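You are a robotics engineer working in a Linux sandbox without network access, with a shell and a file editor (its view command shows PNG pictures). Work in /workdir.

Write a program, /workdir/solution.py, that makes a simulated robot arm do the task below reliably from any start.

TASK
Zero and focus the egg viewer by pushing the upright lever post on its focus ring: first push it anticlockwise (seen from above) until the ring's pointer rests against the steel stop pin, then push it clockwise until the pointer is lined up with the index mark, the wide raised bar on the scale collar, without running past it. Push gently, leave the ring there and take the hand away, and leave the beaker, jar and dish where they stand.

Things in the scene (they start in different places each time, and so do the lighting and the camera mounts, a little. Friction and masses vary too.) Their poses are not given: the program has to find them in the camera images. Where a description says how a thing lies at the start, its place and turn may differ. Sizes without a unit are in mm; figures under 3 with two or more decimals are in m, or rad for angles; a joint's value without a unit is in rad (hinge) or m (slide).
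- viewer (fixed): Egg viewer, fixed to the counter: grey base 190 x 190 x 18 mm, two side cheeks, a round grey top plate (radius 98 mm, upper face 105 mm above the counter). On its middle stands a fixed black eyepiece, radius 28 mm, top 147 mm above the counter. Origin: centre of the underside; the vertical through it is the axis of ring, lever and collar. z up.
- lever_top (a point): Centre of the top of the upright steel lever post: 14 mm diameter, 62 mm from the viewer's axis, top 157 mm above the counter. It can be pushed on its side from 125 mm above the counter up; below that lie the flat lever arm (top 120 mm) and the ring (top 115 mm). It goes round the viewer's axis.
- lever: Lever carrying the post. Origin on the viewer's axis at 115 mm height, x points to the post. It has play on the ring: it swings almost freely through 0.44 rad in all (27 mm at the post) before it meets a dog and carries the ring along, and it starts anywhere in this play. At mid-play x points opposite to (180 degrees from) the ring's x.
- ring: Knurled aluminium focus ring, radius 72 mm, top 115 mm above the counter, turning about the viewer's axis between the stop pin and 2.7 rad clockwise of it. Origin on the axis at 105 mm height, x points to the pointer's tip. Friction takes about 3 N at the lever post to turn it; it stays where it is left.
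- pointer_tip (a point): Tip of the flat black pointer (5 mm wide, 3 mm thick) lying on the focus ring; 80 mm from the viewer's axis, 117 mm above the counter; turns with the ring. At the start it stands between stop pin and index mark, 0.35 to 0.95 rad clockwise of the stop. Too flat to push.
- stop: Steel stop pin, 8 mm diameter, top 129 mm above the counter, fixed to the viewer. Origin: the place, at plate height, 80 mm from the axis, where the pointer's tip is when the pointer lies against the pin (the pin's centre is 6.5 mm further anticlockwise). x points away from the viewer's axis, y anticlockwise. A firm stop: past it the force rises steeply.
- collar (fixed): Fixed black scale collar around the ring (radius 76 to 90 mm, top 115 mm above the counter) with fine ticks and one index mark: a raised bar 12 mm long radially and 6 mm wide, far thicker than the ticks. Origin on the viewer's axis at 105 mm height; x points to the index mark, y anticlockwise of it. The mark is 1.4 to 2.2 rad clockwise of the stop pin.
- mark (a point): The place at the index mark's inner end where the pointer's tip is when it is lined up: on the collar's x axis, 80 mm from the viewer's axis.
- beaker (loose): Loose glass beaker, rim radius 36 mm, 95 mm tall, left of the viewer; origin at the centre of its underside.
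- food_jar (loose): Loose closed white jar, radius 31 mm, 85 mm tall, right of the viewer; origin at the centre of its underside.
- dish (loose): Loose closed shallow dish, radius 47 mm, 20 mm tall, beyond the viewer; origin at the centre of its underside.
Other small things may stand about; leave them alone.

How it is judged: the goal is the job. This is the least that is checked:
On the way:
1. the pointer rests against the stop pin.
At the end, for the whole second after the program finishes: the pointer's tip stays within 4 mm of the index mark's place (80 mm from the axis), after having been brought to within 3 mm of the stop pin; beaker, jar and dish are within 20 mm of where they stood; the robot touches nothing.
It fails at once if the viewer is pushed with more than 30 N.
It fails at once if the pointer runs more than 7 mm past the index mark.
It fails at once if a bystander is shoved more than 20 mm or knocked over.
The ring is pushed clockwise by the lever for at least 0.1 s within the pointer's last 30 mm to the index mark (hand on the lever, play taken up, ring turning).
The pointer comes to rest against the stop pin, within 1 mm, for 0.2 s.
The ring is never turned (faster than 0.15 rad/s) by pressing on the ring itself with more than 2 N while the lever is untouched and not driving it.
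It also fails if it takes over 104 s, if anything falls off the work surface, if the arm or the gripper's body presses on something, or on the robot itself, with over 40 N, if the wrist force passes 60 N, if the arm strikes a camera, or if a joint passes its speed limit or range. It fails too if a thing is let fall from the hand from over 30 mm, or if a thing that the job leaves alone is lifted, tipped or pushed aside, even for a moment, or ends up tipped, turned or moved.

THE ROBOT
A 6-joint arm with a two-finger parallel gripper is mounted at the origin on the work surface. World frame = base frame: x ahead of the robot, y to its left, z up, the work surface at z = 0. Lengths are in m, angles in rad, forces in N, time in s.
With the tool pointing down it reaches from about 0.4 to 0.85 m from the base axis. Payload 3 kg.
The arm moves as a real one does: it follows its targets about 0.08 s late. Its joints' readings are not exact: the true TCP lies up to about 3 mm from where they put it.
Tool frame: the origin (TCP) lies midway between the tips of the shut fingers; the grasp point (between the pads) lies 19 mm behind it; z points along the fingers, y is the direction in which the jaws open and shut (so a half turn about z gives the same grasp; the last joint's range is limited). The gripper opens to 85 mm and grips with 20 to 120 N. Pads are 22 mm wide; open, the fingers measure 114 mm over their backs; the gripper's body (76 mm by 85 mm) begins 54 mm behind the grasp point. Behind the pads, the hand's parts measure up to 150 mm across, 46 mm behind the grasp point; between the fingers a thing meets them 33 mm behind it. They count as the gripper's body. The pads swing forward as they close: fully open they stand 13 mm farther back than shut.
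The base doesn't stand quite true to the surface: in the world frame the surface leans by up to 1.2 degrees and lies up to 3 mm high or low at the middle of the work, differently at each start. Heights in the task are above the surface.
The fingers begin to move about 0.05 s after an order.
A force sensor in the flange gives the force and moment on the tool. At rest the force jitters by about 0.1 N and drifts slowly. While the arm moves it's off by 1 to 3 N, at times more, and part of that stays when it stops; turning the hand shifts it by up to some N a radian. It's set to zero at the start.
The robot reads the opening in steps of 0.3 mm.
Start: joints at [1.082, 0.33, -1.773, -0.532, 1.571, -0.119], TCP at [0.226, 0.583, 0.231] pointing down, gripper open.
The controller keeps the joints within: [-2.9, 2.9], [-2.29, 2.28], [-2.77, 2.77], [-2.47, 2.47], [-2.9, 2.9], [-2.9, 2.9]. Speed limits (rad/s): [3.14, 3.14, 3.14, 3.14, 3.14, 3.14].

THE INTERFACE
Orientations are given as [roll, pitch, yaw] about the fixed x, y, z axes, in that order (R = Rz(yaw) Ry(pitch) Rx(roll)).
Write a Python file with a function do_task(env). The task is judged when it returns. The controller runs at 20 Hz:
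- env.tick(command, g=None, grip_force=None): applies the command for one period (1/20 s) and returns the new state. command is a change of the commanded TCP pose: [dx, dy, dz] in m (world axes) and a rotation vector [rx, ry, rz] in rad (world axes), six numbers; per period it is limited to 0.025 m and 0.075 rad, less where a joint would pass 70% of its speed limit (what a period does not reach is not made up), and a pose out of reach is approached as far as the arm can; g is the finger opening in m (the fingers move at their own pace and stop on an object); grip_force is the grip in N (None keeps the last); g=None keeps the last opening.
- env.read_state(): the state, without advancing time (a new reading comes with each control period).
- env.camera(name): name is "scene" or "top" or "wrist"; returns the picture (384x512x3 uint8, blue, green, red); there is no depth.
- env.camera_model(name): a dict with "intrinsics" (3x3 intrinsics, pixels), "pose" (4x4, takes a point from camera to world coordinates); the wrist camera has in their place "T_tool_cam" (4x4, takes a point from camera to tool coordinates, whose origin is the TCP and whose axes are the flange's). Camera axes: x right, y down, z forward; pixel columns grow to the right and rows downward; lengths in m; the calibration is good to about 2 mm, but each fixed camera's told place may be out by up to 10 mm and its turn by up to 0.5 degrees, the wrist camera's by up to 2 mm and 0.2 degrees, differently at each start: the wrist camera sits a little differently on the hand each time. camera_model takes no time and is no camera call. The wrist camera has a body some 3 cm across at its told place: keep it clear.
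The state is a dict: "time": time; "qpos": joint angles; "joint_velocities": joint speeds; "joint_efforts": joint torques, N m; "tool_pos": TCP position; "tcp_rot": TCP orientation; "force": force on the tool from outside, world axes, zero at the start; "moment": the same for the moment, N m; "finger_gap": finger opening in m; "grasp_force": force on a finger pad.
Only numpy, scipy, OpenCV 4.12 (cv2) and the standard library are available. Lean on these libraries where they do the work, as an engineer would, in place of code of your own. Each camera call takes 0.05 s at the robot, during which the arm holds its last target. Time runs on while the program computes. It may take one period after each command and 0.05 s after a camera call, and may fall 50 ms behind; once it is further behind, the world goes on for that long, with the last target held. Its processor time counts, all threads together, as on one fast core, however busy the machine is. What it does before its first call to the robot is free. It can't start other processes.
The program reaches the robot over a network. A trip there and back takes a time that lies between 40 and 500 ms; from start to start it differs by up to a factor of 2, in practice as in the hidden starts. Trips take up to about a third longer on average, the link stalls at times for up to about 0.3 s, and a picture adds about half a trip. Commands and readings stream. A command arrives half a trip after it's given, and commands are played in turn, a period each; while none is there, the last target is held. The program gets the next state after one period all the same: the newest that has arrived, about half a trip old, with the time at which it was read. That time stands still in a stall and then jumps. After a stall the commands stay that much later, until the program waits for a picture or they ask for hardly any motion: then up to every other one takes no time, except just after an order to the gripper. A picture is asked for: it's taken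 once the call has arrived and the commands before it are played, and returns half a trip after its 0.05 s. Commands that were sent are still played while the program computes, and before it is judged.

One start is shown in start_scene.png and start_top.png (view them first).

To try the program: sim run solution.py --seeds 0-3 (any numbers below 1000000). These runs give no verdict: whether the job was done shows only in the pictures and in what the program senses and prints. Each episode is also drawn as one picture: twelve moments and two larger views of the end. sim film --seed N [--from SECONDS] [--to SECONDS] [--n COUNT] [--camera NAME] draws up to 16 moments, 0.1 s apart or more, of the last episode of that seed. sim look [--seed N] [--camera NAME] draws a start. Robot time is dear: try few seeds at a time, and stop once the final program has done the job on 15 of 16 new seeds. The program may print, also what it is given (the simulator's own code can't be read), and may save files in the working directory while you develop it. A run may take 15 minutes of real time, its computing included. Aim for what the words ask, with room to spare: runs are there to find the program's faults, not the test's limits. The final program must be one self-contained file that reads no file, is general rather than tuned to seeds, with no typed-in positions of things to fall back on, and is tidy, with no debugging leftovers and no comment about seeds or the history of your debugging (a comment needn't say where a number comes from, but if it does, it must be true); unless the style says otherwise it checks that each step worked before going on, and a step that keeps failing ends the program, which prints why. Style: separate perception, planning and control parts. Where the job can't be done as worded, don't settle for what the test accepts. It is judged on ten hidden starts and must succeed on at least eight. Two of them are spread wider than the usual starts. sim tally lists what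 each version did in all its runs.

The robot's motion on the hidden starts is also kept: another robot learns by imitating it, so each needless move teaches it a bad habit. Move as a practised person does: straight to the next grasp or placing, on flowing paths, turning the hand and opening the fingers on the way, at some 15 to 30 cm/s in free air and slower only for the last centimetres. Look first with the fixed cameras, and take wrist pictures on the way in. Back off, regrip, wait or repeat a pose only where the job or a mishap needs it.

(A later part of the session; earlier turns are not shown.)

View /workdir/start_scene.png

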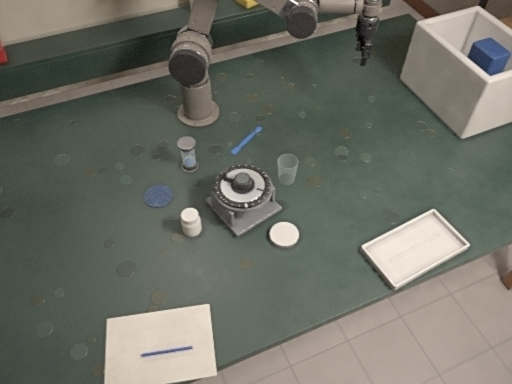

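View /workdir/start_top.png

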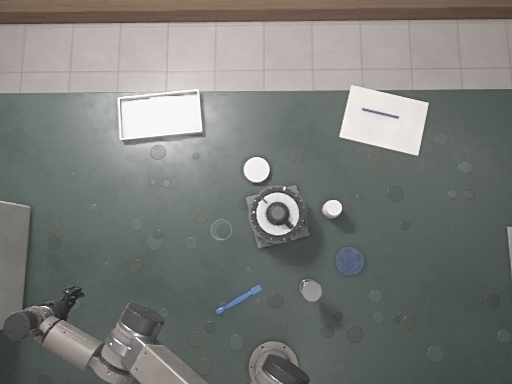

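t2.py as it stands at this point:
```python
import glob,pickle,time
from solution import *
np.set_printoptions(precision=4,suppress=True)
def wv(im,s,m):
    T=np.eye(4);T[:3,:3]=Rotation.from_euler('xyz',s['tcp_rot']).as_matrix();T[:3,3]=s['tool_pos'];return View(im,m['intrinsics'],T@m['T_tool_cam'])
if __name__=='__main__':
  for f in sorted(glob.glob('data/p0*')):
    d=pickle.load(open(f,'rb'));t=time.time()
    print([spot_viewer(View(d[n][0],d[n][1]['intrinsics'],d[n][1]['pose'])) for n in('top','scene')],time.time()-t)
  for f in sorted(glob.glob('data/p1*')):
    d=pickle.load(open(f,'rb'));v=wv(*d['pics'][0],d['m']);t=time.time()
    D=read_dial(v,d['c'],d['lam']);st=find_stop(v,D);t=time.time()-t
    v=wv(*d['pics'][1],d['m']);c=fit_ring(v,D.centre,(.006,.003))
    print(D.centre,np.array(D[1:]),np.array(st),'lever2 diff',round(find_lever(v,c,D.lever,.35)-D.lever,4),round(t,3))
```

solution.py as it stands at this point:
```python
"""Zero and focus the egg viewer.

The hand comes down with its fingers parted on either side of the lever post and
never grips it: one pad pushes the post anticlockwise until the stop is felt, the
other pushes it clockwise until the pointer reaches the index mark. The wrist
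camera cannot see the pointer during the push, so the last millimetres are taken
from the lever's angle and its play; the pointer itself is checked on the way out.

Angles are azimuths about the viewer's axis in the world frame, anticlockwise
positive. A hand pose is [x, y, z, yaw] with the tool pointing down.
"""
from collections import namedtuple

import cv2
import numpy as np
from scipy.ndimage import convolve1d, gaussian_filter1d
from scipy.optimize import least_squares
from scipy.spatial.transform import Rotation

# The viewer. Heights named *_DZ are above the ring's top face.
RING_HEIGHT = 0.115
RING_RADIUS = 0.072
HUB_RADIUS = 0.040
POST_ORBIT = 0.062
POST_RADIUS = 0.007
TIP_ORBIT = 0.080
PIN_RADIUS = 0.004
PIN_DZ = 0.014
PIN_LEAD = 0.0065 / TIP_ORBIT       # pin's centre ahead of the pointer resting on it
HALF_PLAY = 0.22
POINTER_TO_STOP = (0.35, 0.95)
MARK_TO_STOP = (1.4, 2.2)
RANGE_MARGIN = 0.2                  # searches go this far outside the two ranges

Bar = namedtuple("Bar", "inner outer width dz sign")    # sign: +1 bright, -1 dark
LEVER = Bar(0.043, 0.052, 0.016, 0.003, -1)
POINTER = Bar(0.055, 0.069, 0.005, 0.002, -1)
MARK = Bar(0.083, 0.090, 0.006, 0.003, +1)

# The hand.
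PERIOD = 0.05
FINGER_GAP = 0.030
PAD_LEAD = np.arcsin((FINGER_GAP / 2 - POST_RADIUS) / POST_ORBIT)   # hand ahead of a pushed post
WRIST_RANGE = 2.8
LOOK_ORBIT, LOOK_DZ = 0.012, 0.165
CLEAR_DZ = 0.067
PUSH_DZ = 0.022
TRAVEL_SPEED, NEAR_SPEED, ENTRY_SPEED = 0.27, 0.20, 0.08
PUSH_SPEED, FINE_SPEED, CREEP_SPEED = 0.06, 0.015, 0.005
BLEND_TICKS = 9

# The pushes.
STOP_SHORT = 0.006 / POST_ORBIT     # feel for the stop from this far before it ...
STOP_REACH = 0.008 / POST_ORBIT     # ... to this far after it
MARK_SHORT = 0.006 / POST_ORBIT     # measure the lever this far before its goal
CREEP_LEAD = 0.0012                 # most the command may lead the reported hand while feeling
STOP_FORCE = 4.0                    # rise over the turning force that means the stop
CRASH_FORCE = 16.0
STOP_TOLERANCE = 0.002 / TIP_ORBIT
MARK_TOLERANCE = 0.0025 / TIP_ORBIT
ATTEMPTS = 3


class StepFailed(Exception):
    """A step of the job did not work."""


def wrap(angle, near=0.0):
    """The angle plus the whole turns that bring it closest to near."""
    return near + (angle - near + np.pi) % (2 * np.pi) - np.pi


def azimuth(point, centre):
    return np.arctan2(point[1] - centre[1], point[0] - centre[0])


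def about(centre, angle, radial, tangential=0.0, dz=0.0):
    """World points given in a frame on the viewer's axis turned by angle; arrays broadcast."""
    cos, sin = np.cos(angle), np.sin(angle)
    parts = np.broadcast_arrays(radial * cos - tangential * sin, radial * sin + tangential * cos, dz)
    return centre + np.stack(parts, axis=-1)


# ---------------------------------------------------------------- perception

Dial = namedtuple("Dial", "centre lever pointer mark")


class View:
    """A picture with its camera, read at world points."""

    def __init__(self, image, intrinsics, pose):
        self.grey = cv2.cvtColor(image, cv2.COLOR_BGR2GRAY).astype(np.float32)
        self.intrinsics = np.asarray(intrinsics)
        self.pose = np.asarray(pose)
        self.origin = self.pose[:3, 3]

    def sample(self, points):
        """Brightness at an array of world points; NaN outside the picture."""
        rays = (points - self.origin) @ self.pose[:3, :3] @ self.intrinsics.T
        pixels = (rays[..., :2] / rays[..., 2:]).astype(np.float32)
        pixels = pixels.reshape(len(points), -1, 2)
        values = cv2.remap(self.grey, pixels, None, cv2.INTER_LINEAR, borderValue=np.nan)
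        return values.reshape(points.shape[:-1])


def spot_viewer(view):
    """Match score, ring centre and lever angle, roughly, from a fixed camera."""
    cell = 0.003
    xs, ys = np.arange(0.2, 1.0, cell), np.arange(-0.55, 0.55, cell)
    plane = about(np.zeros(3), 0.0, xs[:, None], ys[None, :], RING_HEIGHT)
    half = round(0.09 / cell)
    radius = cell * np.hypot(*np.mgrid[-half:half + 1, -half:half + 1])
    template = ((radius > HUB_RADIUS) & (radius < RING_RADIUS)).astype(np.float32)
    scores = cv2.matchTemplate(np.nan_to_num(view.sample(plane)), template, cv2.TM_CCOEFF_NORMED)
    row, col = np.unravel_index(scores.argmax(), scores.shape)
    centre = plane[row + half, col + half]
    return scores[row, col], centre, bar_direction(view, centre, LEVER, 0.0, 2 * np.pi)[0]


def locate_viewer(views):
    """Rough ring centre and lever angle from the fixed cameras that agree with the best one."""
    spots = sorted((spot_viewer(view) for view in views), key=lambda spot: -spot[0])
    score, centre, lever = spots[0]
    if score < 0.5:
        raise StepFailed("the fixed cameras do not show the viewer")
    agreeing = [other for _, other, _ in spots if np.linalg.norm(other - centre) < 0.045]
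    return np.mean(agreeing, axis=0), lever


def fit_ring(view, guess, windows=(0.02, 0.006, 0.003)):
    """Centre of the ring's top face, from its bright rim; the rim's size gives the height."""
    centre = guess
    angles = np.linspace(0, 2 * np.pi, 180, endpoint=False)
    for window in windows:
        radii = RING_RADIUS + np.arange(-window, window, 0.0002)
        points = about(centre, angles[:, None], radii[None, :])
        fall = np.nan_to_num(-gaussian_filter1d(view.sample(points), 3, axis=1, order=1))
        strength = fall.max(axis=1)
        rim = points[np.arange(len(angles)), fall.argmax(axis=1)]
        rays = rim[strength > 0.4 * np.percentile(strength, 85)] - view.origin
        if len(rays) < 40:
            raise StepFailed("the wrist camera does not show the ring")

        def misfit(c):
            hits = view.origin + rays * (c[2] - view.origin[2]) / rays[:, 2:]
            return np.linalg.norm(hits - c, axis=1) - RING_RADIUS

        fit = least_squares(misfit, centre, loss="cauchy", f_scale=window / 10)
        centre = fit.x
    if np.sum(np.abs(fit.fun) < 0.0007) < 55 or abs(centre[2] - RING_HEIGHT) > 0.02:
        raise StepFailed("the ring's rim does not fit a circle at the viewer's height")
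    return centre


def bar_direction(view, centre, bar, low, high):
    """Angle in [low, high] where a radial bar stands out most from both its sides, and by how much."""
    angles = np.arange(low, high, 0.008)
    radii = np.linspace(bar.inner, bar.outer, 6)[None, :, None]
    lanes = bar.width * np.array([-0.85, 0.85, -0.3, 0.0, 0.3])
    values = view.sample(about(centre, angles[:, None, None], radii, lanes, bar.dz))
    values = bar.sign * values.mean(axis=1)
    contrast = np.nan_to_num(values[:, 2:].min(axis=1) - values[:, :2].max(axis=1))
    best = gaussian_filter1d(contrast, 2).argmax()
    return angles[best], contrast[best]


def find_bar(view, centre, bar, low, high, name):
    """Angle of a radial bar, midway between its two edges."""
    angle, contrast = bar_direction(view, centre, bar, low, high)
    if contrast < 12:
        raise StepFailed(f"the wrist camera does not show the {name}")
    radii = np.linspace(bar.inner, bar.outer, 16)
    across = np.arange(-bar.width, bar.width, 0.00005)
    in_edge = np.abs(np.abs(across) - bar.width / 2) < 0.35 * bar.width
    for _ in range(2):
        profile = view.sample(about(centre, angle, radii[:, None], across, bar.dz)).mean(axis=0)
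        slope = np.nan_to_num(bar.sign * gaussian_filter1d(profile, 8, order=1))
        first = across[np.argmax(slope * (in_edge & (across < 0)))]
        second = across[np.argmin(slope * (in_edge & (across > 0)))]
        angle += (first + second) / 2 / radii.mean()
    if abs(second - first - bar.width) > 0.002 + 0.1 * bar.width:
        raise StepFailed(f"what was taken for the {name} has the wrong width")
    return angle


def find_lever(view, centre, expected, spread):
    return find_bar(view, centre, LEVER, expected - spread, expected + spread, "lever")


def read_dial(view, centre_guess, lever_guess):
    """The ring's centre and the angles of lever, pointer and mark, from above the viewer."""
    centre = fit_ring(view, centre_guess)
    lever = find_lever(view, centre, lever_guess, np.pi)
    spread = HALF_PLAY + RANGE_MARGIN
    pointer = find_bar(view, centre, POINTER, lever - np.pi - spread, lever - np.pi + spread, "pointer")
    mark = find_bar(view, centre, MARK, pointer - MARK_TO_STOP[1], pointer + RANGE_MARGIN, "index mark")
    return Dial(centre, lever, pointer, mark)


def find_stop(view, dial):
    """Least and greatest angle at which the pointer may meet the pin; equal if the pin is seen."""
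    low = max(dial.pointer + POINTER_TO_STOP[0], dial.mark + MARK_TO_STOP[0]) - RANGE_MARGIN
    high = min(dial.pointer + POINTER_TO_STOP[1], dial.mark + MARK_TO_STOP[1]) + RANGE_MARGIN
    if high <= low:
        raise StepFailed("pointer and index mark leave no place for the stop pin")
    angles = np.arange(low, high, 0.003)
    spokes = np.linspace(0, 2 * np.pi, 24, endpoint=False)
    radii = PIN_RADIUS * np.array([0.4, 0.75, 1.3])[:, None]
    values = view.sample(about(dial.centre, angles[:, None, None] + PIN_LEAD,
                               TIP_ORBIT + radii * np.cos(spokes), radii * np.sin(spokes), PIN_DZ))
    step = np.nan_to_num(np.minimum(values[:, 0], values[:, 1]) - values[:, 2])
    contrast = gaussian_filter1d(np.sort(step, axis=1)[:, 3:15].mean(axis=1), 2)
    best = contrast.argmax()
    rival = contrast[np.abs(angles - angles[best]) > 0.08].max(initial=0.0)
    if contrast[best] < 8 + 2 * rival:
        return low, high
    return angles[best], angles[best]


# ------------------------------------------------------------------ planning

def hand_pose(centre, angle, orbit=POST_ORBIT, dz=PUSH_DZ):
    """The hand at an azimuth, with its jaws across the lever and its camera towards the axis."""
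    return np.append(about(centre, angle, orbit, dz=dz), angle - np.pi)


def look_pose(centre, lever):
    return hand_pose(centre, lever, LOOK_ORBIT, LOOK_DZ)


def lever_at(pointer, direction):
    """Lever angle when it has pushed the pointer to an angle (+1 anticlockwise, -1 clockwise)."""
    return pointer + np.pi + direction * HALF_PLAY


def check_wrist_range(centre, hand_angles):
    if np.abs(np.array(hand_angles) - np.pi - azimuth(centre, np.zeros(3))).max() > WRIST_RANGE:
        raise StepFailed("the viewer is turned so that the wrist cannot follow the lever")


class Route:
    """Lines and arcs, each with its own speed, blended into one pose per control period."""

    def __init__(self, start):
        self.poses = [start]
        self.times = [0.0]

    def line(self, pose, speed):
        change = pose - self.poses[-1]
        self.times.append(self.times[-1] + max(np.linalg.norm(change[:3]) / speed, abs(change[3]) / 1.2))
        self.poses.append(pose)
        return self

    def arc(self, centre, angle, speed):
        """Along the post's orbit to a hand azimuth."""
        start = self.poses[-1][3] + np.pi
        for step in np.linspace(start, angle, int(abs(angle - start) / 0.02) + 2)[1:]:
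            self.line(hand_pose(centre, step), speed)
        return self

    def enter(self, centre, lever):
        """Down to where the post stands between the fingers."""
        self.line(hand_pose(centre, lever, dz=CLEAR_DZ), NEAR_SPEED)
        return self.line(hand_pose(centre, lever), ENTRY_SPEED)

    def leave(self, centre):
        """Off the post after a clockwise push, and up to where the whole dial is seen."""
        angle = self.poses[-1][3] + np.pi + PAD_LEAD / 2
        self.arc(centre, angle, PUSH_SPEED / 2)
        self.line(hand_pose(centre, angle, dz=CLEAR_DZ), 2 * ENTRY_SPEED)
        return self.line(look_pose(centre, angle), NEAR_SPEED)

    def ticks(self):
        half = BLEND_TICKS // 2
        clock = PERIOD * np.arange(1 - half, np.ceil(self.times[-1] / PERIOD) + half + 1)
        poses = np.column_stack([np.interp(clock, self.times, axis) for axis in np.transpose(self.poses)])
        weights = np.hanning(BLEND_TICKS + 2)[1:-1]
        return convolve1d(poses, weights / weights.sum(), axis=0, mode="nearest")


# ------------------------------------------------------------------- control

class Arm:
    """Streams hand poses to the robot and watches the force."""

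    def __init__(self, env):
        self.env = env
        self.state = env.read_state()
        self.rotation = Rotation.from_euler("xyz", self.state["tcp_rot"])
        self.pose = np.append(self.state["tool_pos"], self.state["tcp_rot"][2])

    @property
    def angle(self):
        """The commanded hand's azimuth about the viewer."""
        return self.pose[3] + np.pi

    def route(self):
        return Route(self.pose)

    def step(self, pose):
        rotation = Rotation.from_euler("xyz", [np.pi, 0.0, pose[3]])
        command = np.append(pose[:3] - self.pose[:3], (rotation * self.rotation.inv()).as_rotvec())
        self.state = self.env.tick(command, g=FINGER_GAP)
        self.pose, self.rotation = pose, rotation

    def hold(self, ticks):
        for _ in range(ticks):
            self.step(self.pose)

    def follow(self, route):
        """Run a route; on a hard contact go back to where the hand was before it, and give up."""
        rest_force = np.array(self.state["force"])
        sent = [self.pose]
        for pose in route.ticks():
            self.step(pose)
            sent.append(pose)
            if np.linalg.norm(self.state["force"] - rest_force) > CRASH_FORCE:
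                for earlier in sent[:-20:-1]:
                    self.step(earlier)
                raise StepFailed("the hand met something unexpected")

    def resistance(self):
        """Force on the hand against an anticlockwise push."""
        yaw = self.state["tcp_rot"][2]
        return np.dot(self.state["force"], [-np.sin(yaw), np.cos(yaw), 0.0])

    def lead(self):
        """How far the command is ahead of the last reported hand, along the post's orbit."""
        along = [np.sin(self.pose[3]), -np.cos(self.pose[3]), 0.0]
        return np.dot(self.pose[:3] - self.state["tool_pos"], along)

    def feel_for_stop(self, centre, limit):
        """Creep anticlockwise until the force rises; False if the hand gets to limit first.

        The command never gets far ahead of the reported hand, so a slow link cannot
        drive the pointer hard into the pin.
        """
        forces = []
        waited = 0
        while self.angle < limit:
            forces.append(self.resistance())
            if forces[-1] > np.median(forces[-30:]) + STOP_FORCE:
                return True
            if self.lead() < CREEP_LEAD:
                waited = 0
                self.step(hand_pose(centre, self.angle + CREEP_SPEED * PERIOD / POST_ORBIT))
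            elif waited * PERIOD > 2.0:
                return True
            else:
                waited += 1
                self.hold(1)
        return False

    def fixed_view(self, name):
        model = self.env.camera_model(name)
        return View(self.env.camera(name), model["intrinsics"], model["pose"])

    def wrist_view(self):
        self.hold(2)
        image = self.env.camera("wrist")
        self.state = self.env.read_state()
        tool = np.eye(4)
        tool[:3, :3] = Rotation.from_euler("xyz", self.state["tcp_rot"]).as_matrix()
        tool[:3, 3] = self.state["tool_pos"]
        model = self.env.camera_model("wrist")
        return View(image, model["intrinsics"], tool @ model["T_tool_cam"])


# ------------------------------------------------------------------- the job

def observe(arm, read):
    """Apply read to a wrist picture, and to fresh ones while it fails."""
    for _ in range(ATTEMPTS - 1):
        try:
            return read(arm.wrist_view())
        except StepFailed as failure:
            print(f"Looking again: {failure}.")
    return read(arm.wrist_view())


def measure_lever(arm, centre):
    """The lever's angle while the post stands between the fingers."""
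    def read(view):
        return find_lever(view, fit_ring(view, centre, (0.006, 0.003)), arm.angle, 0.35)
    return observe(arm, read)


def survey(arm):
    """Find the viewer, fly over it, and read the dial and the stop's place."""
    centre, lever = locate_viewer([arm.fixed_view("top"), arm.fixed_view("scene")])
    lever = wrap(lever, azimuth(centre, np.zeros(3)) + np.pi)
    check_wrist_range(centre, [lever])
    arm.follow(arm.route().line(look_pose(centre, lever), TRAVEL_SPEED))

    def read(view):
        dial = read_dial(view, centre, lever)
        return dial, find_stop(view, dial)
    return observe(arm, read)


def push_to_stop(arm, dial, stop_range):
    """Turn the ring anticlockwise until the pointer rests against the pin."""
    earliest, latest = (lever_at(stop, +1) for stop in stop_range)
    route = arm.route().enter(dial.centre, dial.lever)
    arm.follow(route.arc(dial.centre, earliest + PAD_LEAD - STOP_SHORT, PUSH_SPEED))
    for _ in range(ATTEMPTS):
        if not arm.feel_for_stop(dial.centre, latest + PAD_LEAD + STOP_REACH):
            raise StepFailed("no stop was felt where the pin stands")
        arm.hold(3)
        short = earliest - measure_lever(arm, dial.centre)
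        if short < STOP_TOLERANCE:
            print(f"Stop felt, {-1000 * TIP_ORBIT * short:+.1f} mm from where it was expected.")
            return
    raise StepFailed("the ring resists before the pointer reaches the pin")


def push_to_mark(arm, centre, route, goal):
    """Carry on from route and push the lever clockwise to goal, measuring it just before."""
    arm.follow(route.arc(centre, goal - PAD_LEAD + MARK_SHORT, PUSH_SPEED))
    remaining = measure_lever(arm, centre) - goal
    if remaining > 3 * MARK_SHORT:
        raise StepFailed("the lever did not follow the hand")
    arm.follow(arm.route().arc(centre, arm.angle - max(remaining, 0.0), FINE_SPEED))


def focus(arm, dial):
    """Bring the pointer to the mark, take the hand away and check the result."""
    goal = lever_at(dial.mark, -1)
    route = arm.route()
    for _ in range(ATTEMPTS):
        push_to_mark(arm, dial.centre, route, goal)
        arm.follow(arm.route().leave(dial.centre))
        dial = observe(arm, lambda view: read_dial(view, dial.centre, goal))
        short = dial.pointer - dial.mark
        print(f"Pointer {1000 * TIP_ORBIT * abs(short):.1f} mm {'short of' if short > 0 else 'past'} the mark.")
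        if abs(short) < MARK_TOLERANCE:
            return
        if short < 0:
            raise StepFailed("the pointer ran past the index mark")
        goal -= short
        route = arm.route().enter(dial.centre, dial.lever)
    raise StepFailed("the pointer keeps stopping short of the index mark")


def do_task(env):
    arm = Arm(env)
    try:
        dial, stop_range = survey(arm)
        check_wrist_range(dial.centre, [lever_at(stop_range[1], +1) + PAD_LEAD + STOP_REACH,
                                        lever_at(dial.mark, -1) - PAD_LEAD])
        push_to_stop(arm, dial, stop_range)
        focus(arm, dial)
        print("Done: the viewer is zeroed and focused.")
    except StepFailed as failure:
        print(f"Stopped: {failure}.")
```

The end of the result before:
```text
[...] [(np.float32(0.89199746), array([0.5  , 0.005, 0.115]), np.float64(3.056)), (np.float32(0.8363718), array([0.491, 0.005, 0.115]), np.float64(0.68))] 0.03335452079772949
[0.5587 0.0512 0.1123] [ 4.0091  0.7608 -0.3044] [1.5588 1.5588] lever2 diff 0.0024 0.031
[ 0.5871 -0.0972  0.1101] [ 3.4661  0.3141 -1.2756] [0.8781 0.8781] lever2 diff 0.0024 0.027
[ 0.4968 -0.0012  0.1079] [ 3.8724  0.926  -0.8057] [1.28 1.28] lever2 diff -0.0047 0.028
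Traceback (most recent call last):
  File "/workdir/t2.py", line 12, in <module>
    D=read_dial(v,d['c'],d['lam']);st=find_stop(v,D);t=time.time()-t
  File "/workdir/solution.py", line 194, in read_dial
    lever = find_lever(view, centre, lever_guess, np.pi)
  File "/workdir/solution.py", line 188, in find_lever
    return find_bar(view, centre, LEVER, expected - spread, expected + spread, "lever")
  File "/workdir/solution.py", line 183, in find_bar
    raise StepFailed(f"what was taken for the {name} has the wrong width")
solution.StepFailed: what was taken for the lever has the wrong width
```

```bash
cd /workdir; cat > t3.py <<'E'
from t2 import *
import solution as S
o=[]
for f in sorted(glob.glob('data/p1*')):
    d=pickle.load(open(f,'rb'));row=[]
    for k in (0,1):
        v=wv(*d['pics'][k],d['m']);c=fit_ring(v,d['c'])
        a,con=bar_direction(v,c,LEVER,d['lam']-np.pi,d['lam']+np.pi)
        x=np.arange(-.016,.016,.00005);p=v.sample(about(c,a,np.linspace(.043,.052,16)[:,None],x,.003)).mean(0);s=gaussian_filter1d(p,8,order=1)
        print(round(a-d['lam'],3),con,x[s.argmin()],x[s.argmax()],x[s.argmax()]-x[s.argmin()])
        row.append(v.sample(about(c,a,np.arange(.03,.07,.00015)[:,None],np.arange(-.02,.02,.00015),.003)))
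    o.append(np.vstack(row))
cv2.imwrite('z0.png',np.hstack(o).astype(np.uint8))
E
python3 t3.py
```

View /workdir/z0.png

```text
-0.014 92.08903 -0.00794999999999977 0.008750000000000709 0.01670000000000048
-0.014 92.63298 -0.00794999999999977 0.009000000000000716 0.016950000000000486
0.002 109.578766 -0.007849999999999767 0.008600000000000704 0.01645000000000047
0.002 114.26172 -0.007749999999999764 0.008750000000000709 0.016500000000000473
0.01 78.16878 -0.00864999999999979 0.007450000000000671 0.01610000000000046
0.01 64.17903 -0.0089999999999998 0.007300000000000667 0.016300000000000467
0.002 113.33593 -0.00829999999999978 0.012250000000000809 0.02055000000000059
-0.006 113.72379 -0.007749999999999764 0.012050000000000803 0.019800000000000567
-0.006 108.59001 -0.007049999999999744 0.009250000000000723 0.016300000000000467
0.002 111.33512 -0.007549999999999758 0.011350000000000783 0.01890000000000054
-0.03 107.64176 -0.006349999999999724 0.01020000000000075 0.016550000000000474
-0.022 84.70508 -0.006849999999999738 0.009800000000000739 0.016650000000000477
```

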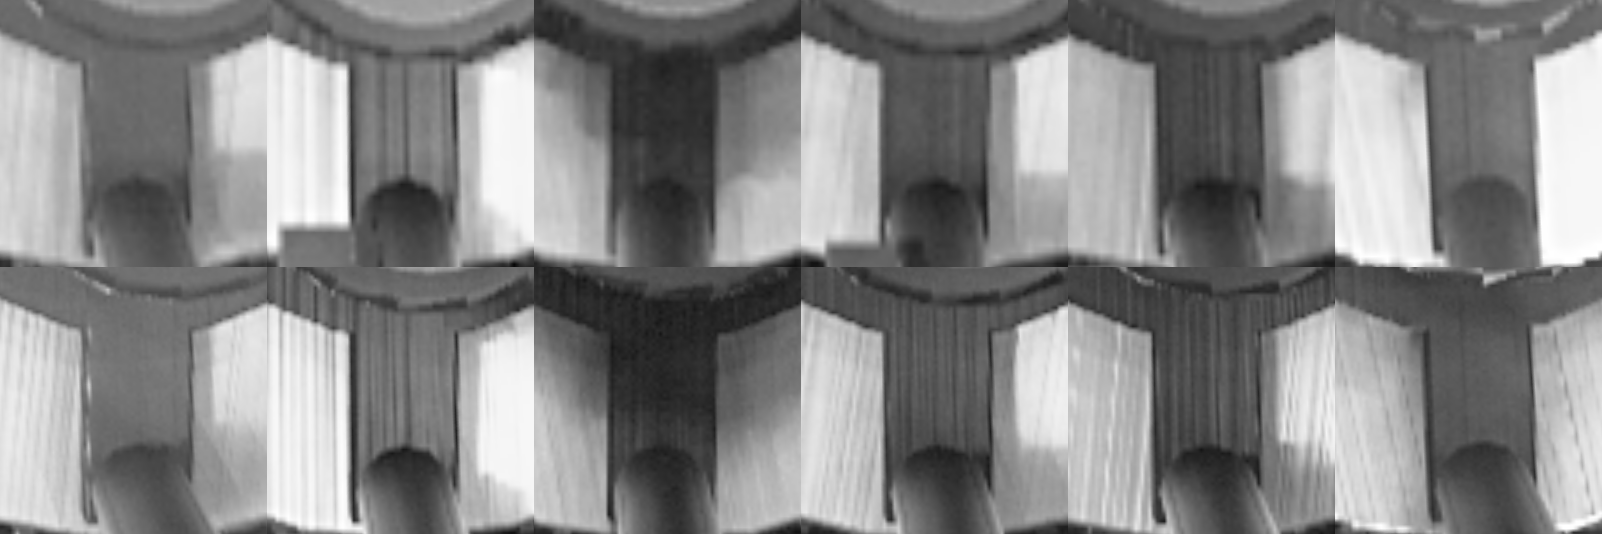

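```bash
cd /workdir; python3 - <<'E'
s=open('solution.py').read()
a=s.index('def find_bar');b=s.index('def find_lever')
s=s[:a]+'''def find_bar(view, centre, bar, low, high, name):
    """Angle of a radial bar. Its edges are matched as a pair, since a shadow adds a third."""
    angle, contrast = bar_direction(view, centre, bar, low, high)
    if contrast < 12:
        raise StepFailed(f"the wrist camera does not show the {name}")
    radii = np.linspace(bar.inner, bar.outer, 16)
    across = np.arange(-bar.width, bar.width, 0.00005)
    widths = across[None, :] - across[:, None]
    plausible = np.abs(widths - bar.width) < 0.0012
    for _ in range(2):
        profile = view.sample(about(centre, angle, radii[:, None], across, bar.dz)).mean(axis=0)
        slope = np.nan_to_num(bar.sign * gaussian_filter1d(profile, 8, order=1))
        pairs = np.outer(slope.clip(min=0), -slope.clip(max=0)) * plausible
        first, second = np.unravel_index(pairs.argmax(), pairs.shape)
        angle += (across[first] + across[second]) / 2 / radii.mean()
    return angle


'''+s[b:]
open('solution.py','w').write(s)
E
python3 t2.py | tail -6
cat > rec.py <<'E'

_do=do_task
def do_task(env):
    import pickle,time
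    L=dict(ticks=[],pics=[],m={n:env.camera_model(n) for n in('top','scene','wrist')})
    class W:
        def tick(s,c,g=None):
            r=env.tick(c,g=g);L['ticks'].append((np.array(c),r));return r
        def read_state(s):return env.read_state()
        def camera_model(s,n):return env.camera_model(n)
        def camera(s,n):
            im=env.camera(n);L['pics'].append((n,im,env.read_state(),len(L['ticks'])));return im
    try:_do(W())
    finally:
        fn='r_%d'%time.time_ns();print(fn);pickle.dump(L,open('/workdir/data/%s.pkl'%fn,'wb'))
E
cat solution.py rec.py > dev.py; sim run dev.py --seeds 0-1
```

```text
[0.5587 0.0512 0.1123] [ 4.0091  0.7608 -0.3044] [1.5588 1.5588] lever2 diff 0.0024 0.042
[ 0.5871 -0.0972  0.1101] [ 3.4661  0.3141 -1.2791] [0.8781 0.8781] lever2 diff 0.0024 0.038
[ 0.4968 -0.0012  0.1079] [ 3.8724  0.926  -0.806 ] [1.28 1.28] lever2 diff -0.0047 0.036
[ 0.5951 -0.0326  0.1149] [ 3.7559  0.4443 -0.7994] [0.8193 0.8193] lever2 diff 0.0019 0.04
[0.4746 0.1116 0.1113] [ 3.5955  0.3355 -1.1325] [1.0345 1.0345] lever2 diff -0.0003 0.039
[0.5041 0.     0.1148] [ 3.0653  0.1017 -1.1884] [0.8667 0.8667] lever2 diff -0.0012 0.04
seed 0: ran (11.87 s)
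  peaks (forces smoothed over 0.04 s; joint_speed as a share of its limit): {'wrist_N': 30.85, 'joint_speed': 0.32}
  printed:
    Stop felt, +1.9 mm from where it was expected.
    Stopped: the hand met something unexpected.
    r_1799217594016415457
seed 1: ran (12.56 s)
  peaks (forces smoothed over 0.04 s; joint_speed as a share of its limit): {'wrist_N': 27.28, 'joint_speed': 0.32}
  printed:
    Stop felt, +2.7 mm from where it was expected.
    Stopped: the hand met something unexpected.
    r_1799217596224418724
seed 0 drawn, picture: /workdir/pics/film_14_0.png
seed 1 drawn, picture: /workdir/pics/film_14_1.png
2 run
```

```bash
cd /workdir; cat > t4.py <<'E'
import sys
from t2 import *
L=pickle.load(open('data/%s.pkl'%sys.argv[1],'rb'));a=int(sys.argv[2]);b=int(sys.argv[3])
n,im,s,k=L['pics'][2];v=wv(im,s,L['m']['wrist']);c=fit_ring(v,locate_viewer([View(L['pics'][0][1],L['m']['top']['intrinsics'],L['m']['top']['pose'])])[0])
print([(p[0],p[3]) for p in L['pics']])
yaw=1.2011
for i,(cmd,s) in enumerate(L['ticks']):
    yaw+=cmd[5];y=s['tcp_rot'][2];F=s['force']
    if a<=i<b:print(i,'%.2f cmd %.2f yaw %.2f pos %.2f  Ft %.1f Fr %.1f Fz %.1f gap %.1f gf %.1f'%(s['time'],yaw*62,y*62,62*wrap(azimuth(s['tool_pos'],c)-np.pi),F@[-np.sin(y),np.cos(y),0],F@[np.cos(y),np.sin(y),0],F[2],s['finger_gap']*1e3,s['grasp_force']))
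cv2.imwrite('z0.png',np.hstack([p[1] for p in L['pics'][2:]]))
E
python3 t4.py r_1799217594016415457 85 200
```

View /workdir/z0.png

```text
[('top', 0), ('scene', 0), ('wrist', 63), ('wrist', 156)]
85 5.30 cmd 38.22 yaw 38.17 pos 39.13  Ft -4.2 Fr 2.4 Fz -0.6 gap 30.1 gf 0.0
86 5.36 cmd 38.37 yaw 38.18 pos 39.27  Ft -3.6 Fr 2.0 Fz 0.1 gap 30.1 gf 0.0
87 5.41 cmd 38.81 yaw 38.18 pos 39.26  Ft -3.3 Fr 2.0 Fz -0.2 gap 30.1 gf 0.0
88 5.46 cmd 39.72 yaw 38.19 pos 39.17  Ft -3.8 Fr 1.5 Fz 0.4 gap 30.1 gf 0.0
89 5.50 cmd 41.20 yaw 38.19 pos 39.02  Ft -3.8 Fr 1.4 Fz -0.0 gap 30.1 gf 0.0
90 5.56 cmd 43.24 yaw 38.20 pos 38.82  Ft -3.7 Fr 2.2 Fz 0.8 gap 30.1 gf 0.0
91 5.61 cmd 45.77 yaw 38.27 pos 38.71  Ft -3.4 Fr 2.3 Fz 0.4 gap 30.1 gf 0.0
92 5.66 cmd 48.60 yaw 38.52 pos 38.72  Ft -3.9 Fr 2.4 Fz 0.2 gap 30.1 gf 0.0
93 5.71 cmd 51.57 yaw 39.09 pos 39.06  Ft -4.4 Fr 2.0 Fz 0.4 gap 30.1 gf 0.0
94 5.75 cmd 54.56 yaw 39.89 pos 39.89  Ft -3.9 Fr 2.0 Fz 0.3 gap 30.1 gf 0.0
95 5.80 cmd 57.48 yaw 41.34 pos 40.84  Ft -3.6 Fr 2.1 Fz 0.3 gap 30.1 gf 0.0
96 5.84 cmd 60.18 yaw 42.96 pos 41.36  Ft -4.2 Fr 2.1 Fz -0.0 gap 30.1 gf 0.0
97 5.91 cmd 62.46 yaw 46.23 pos 42.84  Ft -2.9 Fr 1.1 Fz -0.4 gap 30.1 gf 0.0
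98 5.96 cmd 64.20 yaw 49.02 pos 45.69  Ft -2.3 Fr 1.2 Fz -0.2 gap 30.1 gf 0.2
99 6.00 cmd 65.35 yaw 51.46 pos 48.47  Ft -2.0 Fr 1.9 Fz 0.0 gap 30.1 gf 0.2
100 6.05 cmd 65.96 yaw 54.00 pos 51.25  Ft 1.2 Fr -0.7 Fz -1.8 gap 30.1 gf 1.6
101 6.08 cmd 66.21 yaw 55.13 pos 52.54  Ft 2.6 Fr -0.9 Fz -2.4 gap 30.1 gf 1.8
102 6.12 cmd 66.26 yaw 57.82 pos 55.13  Ft 2.4 Fr -1.2 Fz -1.6 gap 30.1 gf 1.8
103 6.19 cmd 66.26 yaw 61.15 pos 58.47  Ft 1.9 Fr -1.9 Fz -1.8 gap 30.1 gf 1.7
104 6.24 cmd 66.26 yaw 63.15 pos 60.51  Ft 2.7 Fr -1.2 Fz -2.2 gap 30.1 gf 1.6
105 6.30 cmd 66.26 yaw 64.80 pos 62.17  Ft 2.3 Fr -1.1 Fz -2.2 gap 30.1 gf 1.5
106 6.35 cmd 66.26 yaw 65.63 pos 63.05  Ft 2.5 Fr -0.7 Fz -2.3 gap 30.1 gf 1.5
107 6.40 cmd 66.26 yaw 66.04 pos 63.70  Ft 2.5 Fr -1.1 Fz -3.1 gap 30.1 gf 1.6
108 6.45 cmd 66.26 yaw 66.19 pos 64.25  Ft 2.6 Fr -0.8 Fz -2.9 gap 30.1 gf 1.5
109 6.51 cmd 66.26 yaw 66.24 pos 64.81  Ft 2.8 Fr -1.4 Fz -2.6 gap 30.1 gf 1.5
110 6.56 cmd 66.26 yaw 66.26 pos 65.13  Ft 2.5 Fr -1.5 Fz -2.9 gap 30.1 gf 1.5
111 6.59 cmd 66.51 yaw 66.26 pos 65.32  Ft 2.6 Fr -1.0 Fz -2.8 gap 30.1 gf 1.5
112 6.64 cmd 66.76 yaw 66.26 pos 65.52  Ft 2.3 Fr -1.0 Fz -2.5 gap 30.1 gf 1.5
113 6.70 cmd 66.76 yaw 66.26 pos 65.70  Ft 2.4 Fr -0.7 Fz -2.6 gap 30.1 gf 1.5
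114 6.75 cmd 67.01 yaw 66.26 pos 65.82  Ft 2.4 Fr -0.6 Fz -2.5 gap 30.1 gf 1.5
115 6.81 cmd 67.26 yaw 66.26 pos 65.92  Ft 2.4 Fr -1.0 Fz -2.9 gap 30.1 gf 1.5
116 6.86 cmd 67.26 yaw 66.36 pos 66.09  Ft 2.7 Fr -0.4 Fz -3.0 gap 30.1 gf 1.5
117 6.91 cmd 67.51 yaw 66.60 pos 66.42  Ft 2.8 Fr -0.1 Fz -2.7 gap 30.1 gf 1.4
118 6.96 cmd 67.76 yaw 66.73 pos 66.68  Ft 2.5 Fr -0.4 Fz -2.7 gap 30.1 gf 1.4
119 7.00 cmd 68.01 yaw 66.83 pos 66.83  Ft 2.7 Fr 0.1 Fz -3.0 gap 30.1 gf 1.4
120 7.05 cmd 68.26 yaw 67.06 pos 67.11  Ft 2.2 Fr -0.3 Fz -2.8 gap 30.1 gf 1.4
121 7.10 cmd 68.51 yaw 67.22 pos 67.36  Ft 2.7 Fr 0.0 Fz -2.2 gap 30.1 gf 1.4
122 7.16 cmd 68.76 yaw 67.35 pos 67.61  Ft 2.7 Fr -0.6 Fz 1.0 gap 30.1 gf 1.5
123 7.21 cmd 69.01 yaw 67.56 pos 67.92  Ft 2.8 Fr -1.0 Fz 0.6 gap 30.1 gf 1.5
124 7.25 cmd 69.26 yaw 67.75 pos 68.18  Ft 2.7 Fr -1.0 Fz 0.0 gap 30.1 gf 1.5
125 7.30 cmd 69.51 yaw 68.00 pos 68.36  Ft 2.2 Fr -0.8 Fz 1.6 gap 30.1 gf 1.4
126 7.31 cmd 69.76 yaw 68.04 pos 68.38  Ft 2.3 Fr -0.6 Fz 2.1 gap 30.1 gf 1.5
127 7.36 cmd 69.76 yaw 68.29 pos 68.60  Ft 2.3 Fr -0.8 Fz 2.5 gap 30.1 gf 1.5
128 7.42 cmd 70.01 yaw 68.58 pos 68.86  Ft 2.8 Fr -0.9 Fz 2.6 gap 30.1 gf 1.4
129 7.50 cmd 70.26 yaw 69.00 pos 69.24  Ft 2.1 Fr -0.3 Fz 2.7 gap 30.1 gf 1.4
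130 7.54 cmd 70.51 yaw 69.21 pos 69.40  Ft 2.4 Fr 0.6 Fz 2.7 gap 30.1 gf 1.4
131 7.60 cmd 70.76 yaw 69.51 pos 69.67  Ft 2.3 Fr 0.3 Fz 2.5 gap 30.1 gf 1.3
132 7.65 cmd 71.01 yaw 69.70 pos 69.82  Ft 2.1 Fr 0.3 Fz 2.5 gap 30.1 gf 1.3
133 7.70 cmd 71.26 yaw 69.80 pos 69.91  Ft 2.4 Fr 0.5 Fz 2.5 gap 30.1 gf 1.3
134 7.74 cmd 71.26 yaw 69.98 pos 70.06  Ft 2.4 Fr 0.9 Fz 2.5 gap 30.1 gf 1.3
135 7.81 cmd 71.51 yaw 70.31 pos 70.36  Ft 2.1 Fr 0.9 Fz 2.2 gap 30.1 gf 1.3
136 7.86 cmd 71.76 yaw 70.55 pos 70.61  Ft 2.1 Fr 0.8 Fz 2.8 gap 30.1 gf 1.3
137 7.91 cmd 72.01 yaw 70.80 pos 70.85  Ft 2.4 Fr 1.1 Fz 2.6 gap 30.1 gf 1.3
138 7.96 cmd 72.26 yaw 71.05 pos 71.10  Ft 2.5 Fr 0.9 Fz 2.4 gap 30.1 gf 1.2
139 7.99 cmd 72.51 yaw 71.18 pos 71.21  Ft 2.3 Fr 0.7 Fz 2.2 gap 30.1 gf 1.2
140 8.06 cmd 72.51 yaw 71.33 pos 71.37  Ft 2.3 Fr 1.2 Fz 2.2 gap 30.1 gf 1.2
141 8.11 cmd 72.76 yaw 71.56 pos 71.58  Ft 2.2 Fr 1.3 Fz 2.3 gap 30.1 gf 1.2
142 8.16 cmd 73.01 yaw 71.80 pos 71.83  Ft 2.5 Fr 1.1 Fz 2.3 gap 30.1 gf 1.2
143 8.21 cmd 73.26 yaw 72.05 pos 72.07  Ft 2.8 Fr 1.3 Fz 2.6 gap 30.1 gf 1.2
144 8.23 cmd 73.51 yaw 72.17 pos 72.20  Ft 2.5 Fr 1.2 Fz 2.6 gap 30.1 gf 1.2
145 8.28 cmd 73.51 yaw 72.40 pos 72.45  Ft 2.4 Fr 1.3 Fz 2.2 gap 30.1 gf 1.1
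146 8.36 cmd 73.76 yaw 72.57 pos 72.64  Ft 2.5 Fr 0.8 Fz 2.5 gap 30.1 gf 1.2
147 8.41 cmd 74.01 yaw 72.81 pos 72.83  Ft 2.7 Fr 1.2 Fz 2.4 gap 30.1 gf 1.2
148 8.43 cmd 74.26 yaw 72.89 pos 72.92  Ft 3.4 Fr 1.5 Fz 2.7 gap 30.1 gf 1.6
149 8.47 cmd 74.26 yaw 73.14 pos 73.07  Ft 6.4 Fr 1.7 Fz 4.8 gap 30.1 gf 3.1
150 8.55 cmd 74.51 yaw 73.46 pos 73.23  Ft 9.7 Fr 2.3 Fz 6.6 gap 30.1 gf 4.7
151 8.60 cmd 74.51 yaw 73.56 pos 73.31  Ft 10.9 Fr 2.2 Fz 7.4 gap 30.1 gf 5.4
152 8.62 cmd 74.51 yaw 73.66 pos 73.36  Ft 11.9 Fr 2.0 Fz 7.8 gap 30.1 gf 5.9
153 8.69 cmd 74.51 yaw 73.99 pos 73.56  Ft 15.7 Fr 2.6 Fz 10.2 gap 30.1 gf 7.7
154 8.75 cmd 74.51 yaw 74.22 pos 73.66  Ft 17.9 Fr 3.1 Fz 11.7 gap 30.1 gf 8.9
155 8.80 cmd 74.51 yaw 74.33 pos 73.73  Ft 19.2 Fr 3.2 Fz 12.5 gap 30.1 gf 9.5
156 9.21 cmd 74.45 yaw 74.54 pos 73.82  Ft 21.4 Fr 3.4 Fz 13.8 gap 30.1 gf 10.5
157 9.26 cmd 74.19 yaw 74.55 pos 73.83  Ft 21.4 Fr 3.5 Fz 13.9 gap 30.1 gf 10.5
158 9.32 cmd 73.53 yaw 74.54 pos 73.82  Ft 21.4 Fr 3.7 Fz 13.9 gap 30.1 gf 10.5
159 9.38 cmd 72.33 yaw 74.55 pos 73.83  Ft 21.2 Fr 3.7 Fz 13.9 gap 30.1 gf 10.5
160 9.43 cmd 70.53 yaw 74.54 pos 73.82  Ft 21.3 Fr 3.6 Fz 13.9 gap 30.1 gf 10.5
161 9.45 cmd 68.19 yaw 74.54 pos 73.83  Ft 21.3 Fr 3.6 Fz 13.7 gap 30.1 gf 10.5
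162 9.52 cmd 65.45 yaw 74.55 pos 73.83  Ft 21.3 Fr 3.5 Fz 13.8 gap 30.1 gf 10.5
163 9.58 cmd 62.51 yaw 74.40 pos 73.83  Ft 21.6 Fr 2.7 Fz 14.3 gap 30.1 gf 10.6
164 9.62 cmd 59.51 yaw 73.69 pos 73.82  Ft 22.5 Fr -2.0 Fz 16.0 gap 30.1 gf 11.5
165 9.68 cmd 56.51 yaw 72.68 pos 73.84  Ft 24.7 Fr -9.6 Fz 18.0 gap 30.1 gf 12.6
166 9.73 cmd 53.51 yaw 71.13 pos 72.74  Ft 2.6 Fr 0.5 Fz 3.9 gap 30.1 gf 1.7
167 9.78 cmd 53.51 yaw 68.86 pos 70.10  Ft -0.9 Fr 0.3 Fz -0.2 gap 30.1 gf 0.0
168 9.82 cmd 56.51 yaw 67.15 pos 68.24  Ft -1.2 Fr 0.6 Fz -0.8 gap 30.1 gf 0.0
169 9.85 cmd 59.51 yaw 65.27 pos 66.61  Ft -1.2 Fr 0.4 Fz 0.5 gap 30.1 gf 0.0
170 9.90 cmd 62.51 yaw 62.28 pos 64.14  Ft -0.7 Fr 0.6 Fz -0.2 gap 30.1 gf 0.0
171 9.97 cmd 65.45 yaw 57.66 pos 60.41  Ft -0.9 Fr 0.4 Fz -0.2 gap 30.1 gf 0.0
172 10.03 cmd 68.19 yaw 54.43 pos 58.02  Ft -1.1 Fr 1.7 Fz -0.9 gap 30.1 gf 0.0
173 10.07 cmd 70.53 yaw 53.83 pos 57.54  Ft -1.6 Fr 1.0 Fz -0.2 gap 30.1 gf 0.0
174 10.13 cmd 72.33 yaw 55.65 pos 57.58  Ft -2.4 Fr 1.4 Fz -0.9 gap 30.1 gf 0.0
175 10.18 cmd 73.53 yaw 58.61 pos 59.31  Ft -0.6 Fr 1.0 Fz -0.3 gap 30.1 gf 0.0
176 10.23 cmd 74.19 yaw 61.57 pos 62.54  Ft 0.1 Fr 0.5 Fz 0.2 gap 30.1 gf 0.0
177 10.24 cmd 74.45 yaw 62.07 pos 63.08  Ft 0.1 Fr 0.8 Fz 1.1 gap 30.1 gf 0.0
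178 10.28 cmd 74.51 yaw 64.57 pos 65.46  Ft -0.9 Fr -0.0 Fz 0.1 gap 30.1 gf 0.0
```

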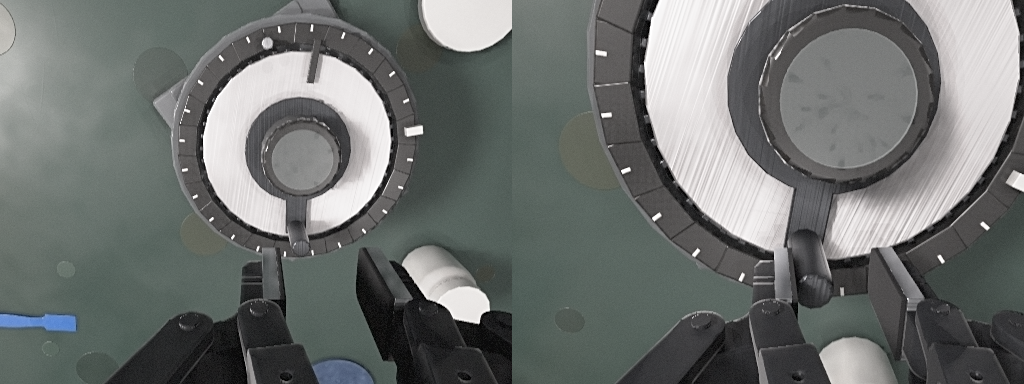

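```bash
cd /workdir; python3 - <<'E'
s=open('solution.py').read()
def rep(a,b,new):
    global s
    i=s.index(a);j=s.index(b,i);s=s[:i]+new+s[j:]
rep('STOP_SHORT =','CRASH_FORCE','''PAUSE_SHORT = 0.006 / POST_ORBIT    # the lever is measured this far before each goal
FEEL_SHORT = 0.001 / POST_ORBIT     # the stop is felt for from this far before it ...
FEEL_REACH = 0.005 / POST_ORBIT     # ... to this far after it
FEEL_LEAD = 0.0004 / POST_ORBIT     # the command's lead over the reported hand while feeling
ARRIVED = 0.0004 / POST_ORBIT
STOP_PAD_FORCE = 1.0                # rises over the turning force that mean the stop
STOP_WRIST_FORCE = 5.0
''')
s=s.replace('0.06, 0.015, 0.005','0.06, 0.015, 0.002')
rep('    def resistance','    def fixed_view','''    def lag(self, centre):
        """Angle by which the last reported hand is clockwise of the commanded one."""
        return wrap(self.angle - azimuth(self.state["tool_pos"], centre))

    def settle(self, centre):
        """Wait, for two seconds at most, until the hand has caught up with the command."""
        for _ in range(round(2.0 / PERIOD)):
            if abs(self.lag(centre)) < ARRIVED:
                return
            self.hold(1)

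    def loads(self):
        """The pad force, and the wrist force against an anticlockwise push."""
        yaw = self.state["tcp_rot"][2]
        return np.array([self.state["grasp_force"], np.dot(self.state["force"], [-np.sin(yaw), np.cos(yaw), 0.0])])

    def feel_for_stop(self, centre, first, last):
        """Push anticlockwise until the force rises; False if the hand gets to the angle last.

        From the angle first on, the command waits for the reported hand, so that a
        slow link cannot drive the pointer hard into the pin.
        """
        limits = self.loads() + [STOP_PAD_FORCE, STOP_WRIST_FORCE]
        while self.angle < last:
            if np.any(self.loads() > limits):
                return True
            creep = CREEP_SPEED if self.lag(centre) < FEEL_LEAD else CREEP_SPEED / 10
            advance = np.clip((first - self.angle) / 2, creep * PERIOD / POST_ORBIT, FINE_SPEED * PERIOD / POST_ORBIT)
            self.step(hand_pose(centre, self.angle + advance))
        return False

''')
rep('def push_to_stop','def focus','''def hand_angle_for(arm, centre, goal):
    """The hand azimuth that brings the lever, now resting on a pad, to goal; and the way left."""
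    remaining = goal - measure_lever(arm, centre)
    if abs(remaining) > 3 * PAUSE_SHORT:
        raise StepFailed("the lever did not follow the hand")
    return arm.angle - arm.lag(centre) + remaining, remaining


def push_to_stop(arm, dial, stop_range):
    """Turn the ring anticlockwise until the pointer rests against the pin."""
    centre = dial.centre
    earliest, latest = (lever_at(stop, +1) for stop in stop_range)
    route = arm.route().enter(centre, dial.lever)
    arm.follow(route.arc(centre, earliest + PAD_LEAD - PAUSE_SHORT, PUSH_SPEED))
    contact, _ = hand_angle_for(arm, centre, earliest)
    for _ in range(ATTEMPTS):
        if not arm.feel_for_stop(centre, contact - FEEL_SHORT, contact + latest - earliest + FEEL_REACH):
            raise StepFailed("no stop was felt where the pin stands")
        arm.hold(3)
        short = earliest - measure_lever(arm, centre)
        if short < STOP_TOLERANCE:
            print(f"Stop felt, {-1000 * TIP_ORBIT * short:+.1f} mm from where it was expected.")
            return
    raise StepFailed("the ring resists before the pointer reaches the pin")


def push_to_mark(arm, centre, route, goal):
    """Carry on from route and push the lever clockwise to goal, measuring it just before."""
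    arm.follow(route.arc(centre, goal - PAD_LEAD + PAUSE_SHORT, PUSH_SPEED))
    angle, _ = hand_angle_for(arm, centre, goal)
    arm.follow(arm.route().arc(centre, min(angle, arm.angle), FINE_SPEED))
    arm.settle(centre)


''')
s=s.replace('''to goal; and the way left."""''','to goal."""').replace('+ remaining, remaining','+ remaining').replace('contact, _ =','contact =').replace('angle, _ = hand','angle = hand').replace('STOP_REACH','FEEL_REACH')
open('solution.py','w').write(s)
E
cat solution.py rec.py > dev.py; sim run dev.py --seeds 0-2
```

```text
seed 0: ran (12.99 s)
  peaks (forces smoothed over 0.04 s; joint_speed as a share of its limit): {'wrist_N': 14.47, 'joint_speed': 0.34}
  printed:
    Stop felt, +1.6 mm from where it was expected.
    Stopped: the hand met something unexpected.
    r_1799217703042914542
seed 1: ran (17.45 s)
  peaks (forces smoothed over 0.04 s; joint_speed as a share of its limit): {'wrist_N': 15.75, 'joint_speed': 0.35}
  printed:
    Stop felt, +2.3 mm from where it was expected.
    Pointer 0.7 mm short of the mark.
    Done: the viewer is zeroed and focused.
    r_1799217706742806522
seed 2: ran (18.84 s, 0.05 s of it while the program computed)
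  peaks (forces smoothed over 0.04 s; joint_speed as a share of its limit): {'wrist_N': 15.04, 'joint_speed': 0.34}
  printed:
    Stop felt, +0.8 mm from where it was expected.
    Pointer 1.1 mm past the mark.
    Done: the viewer is zeroed and focused.
    r_1799217709090924555
seed 0 drawn, picture: /workdir/pics/film_17_0.png
seed 1 drawn, picture: /workdir/pics/film_17_1.png
seed 2 drawn, picture: /workdir/pics/film_17_2.png
3 run
```

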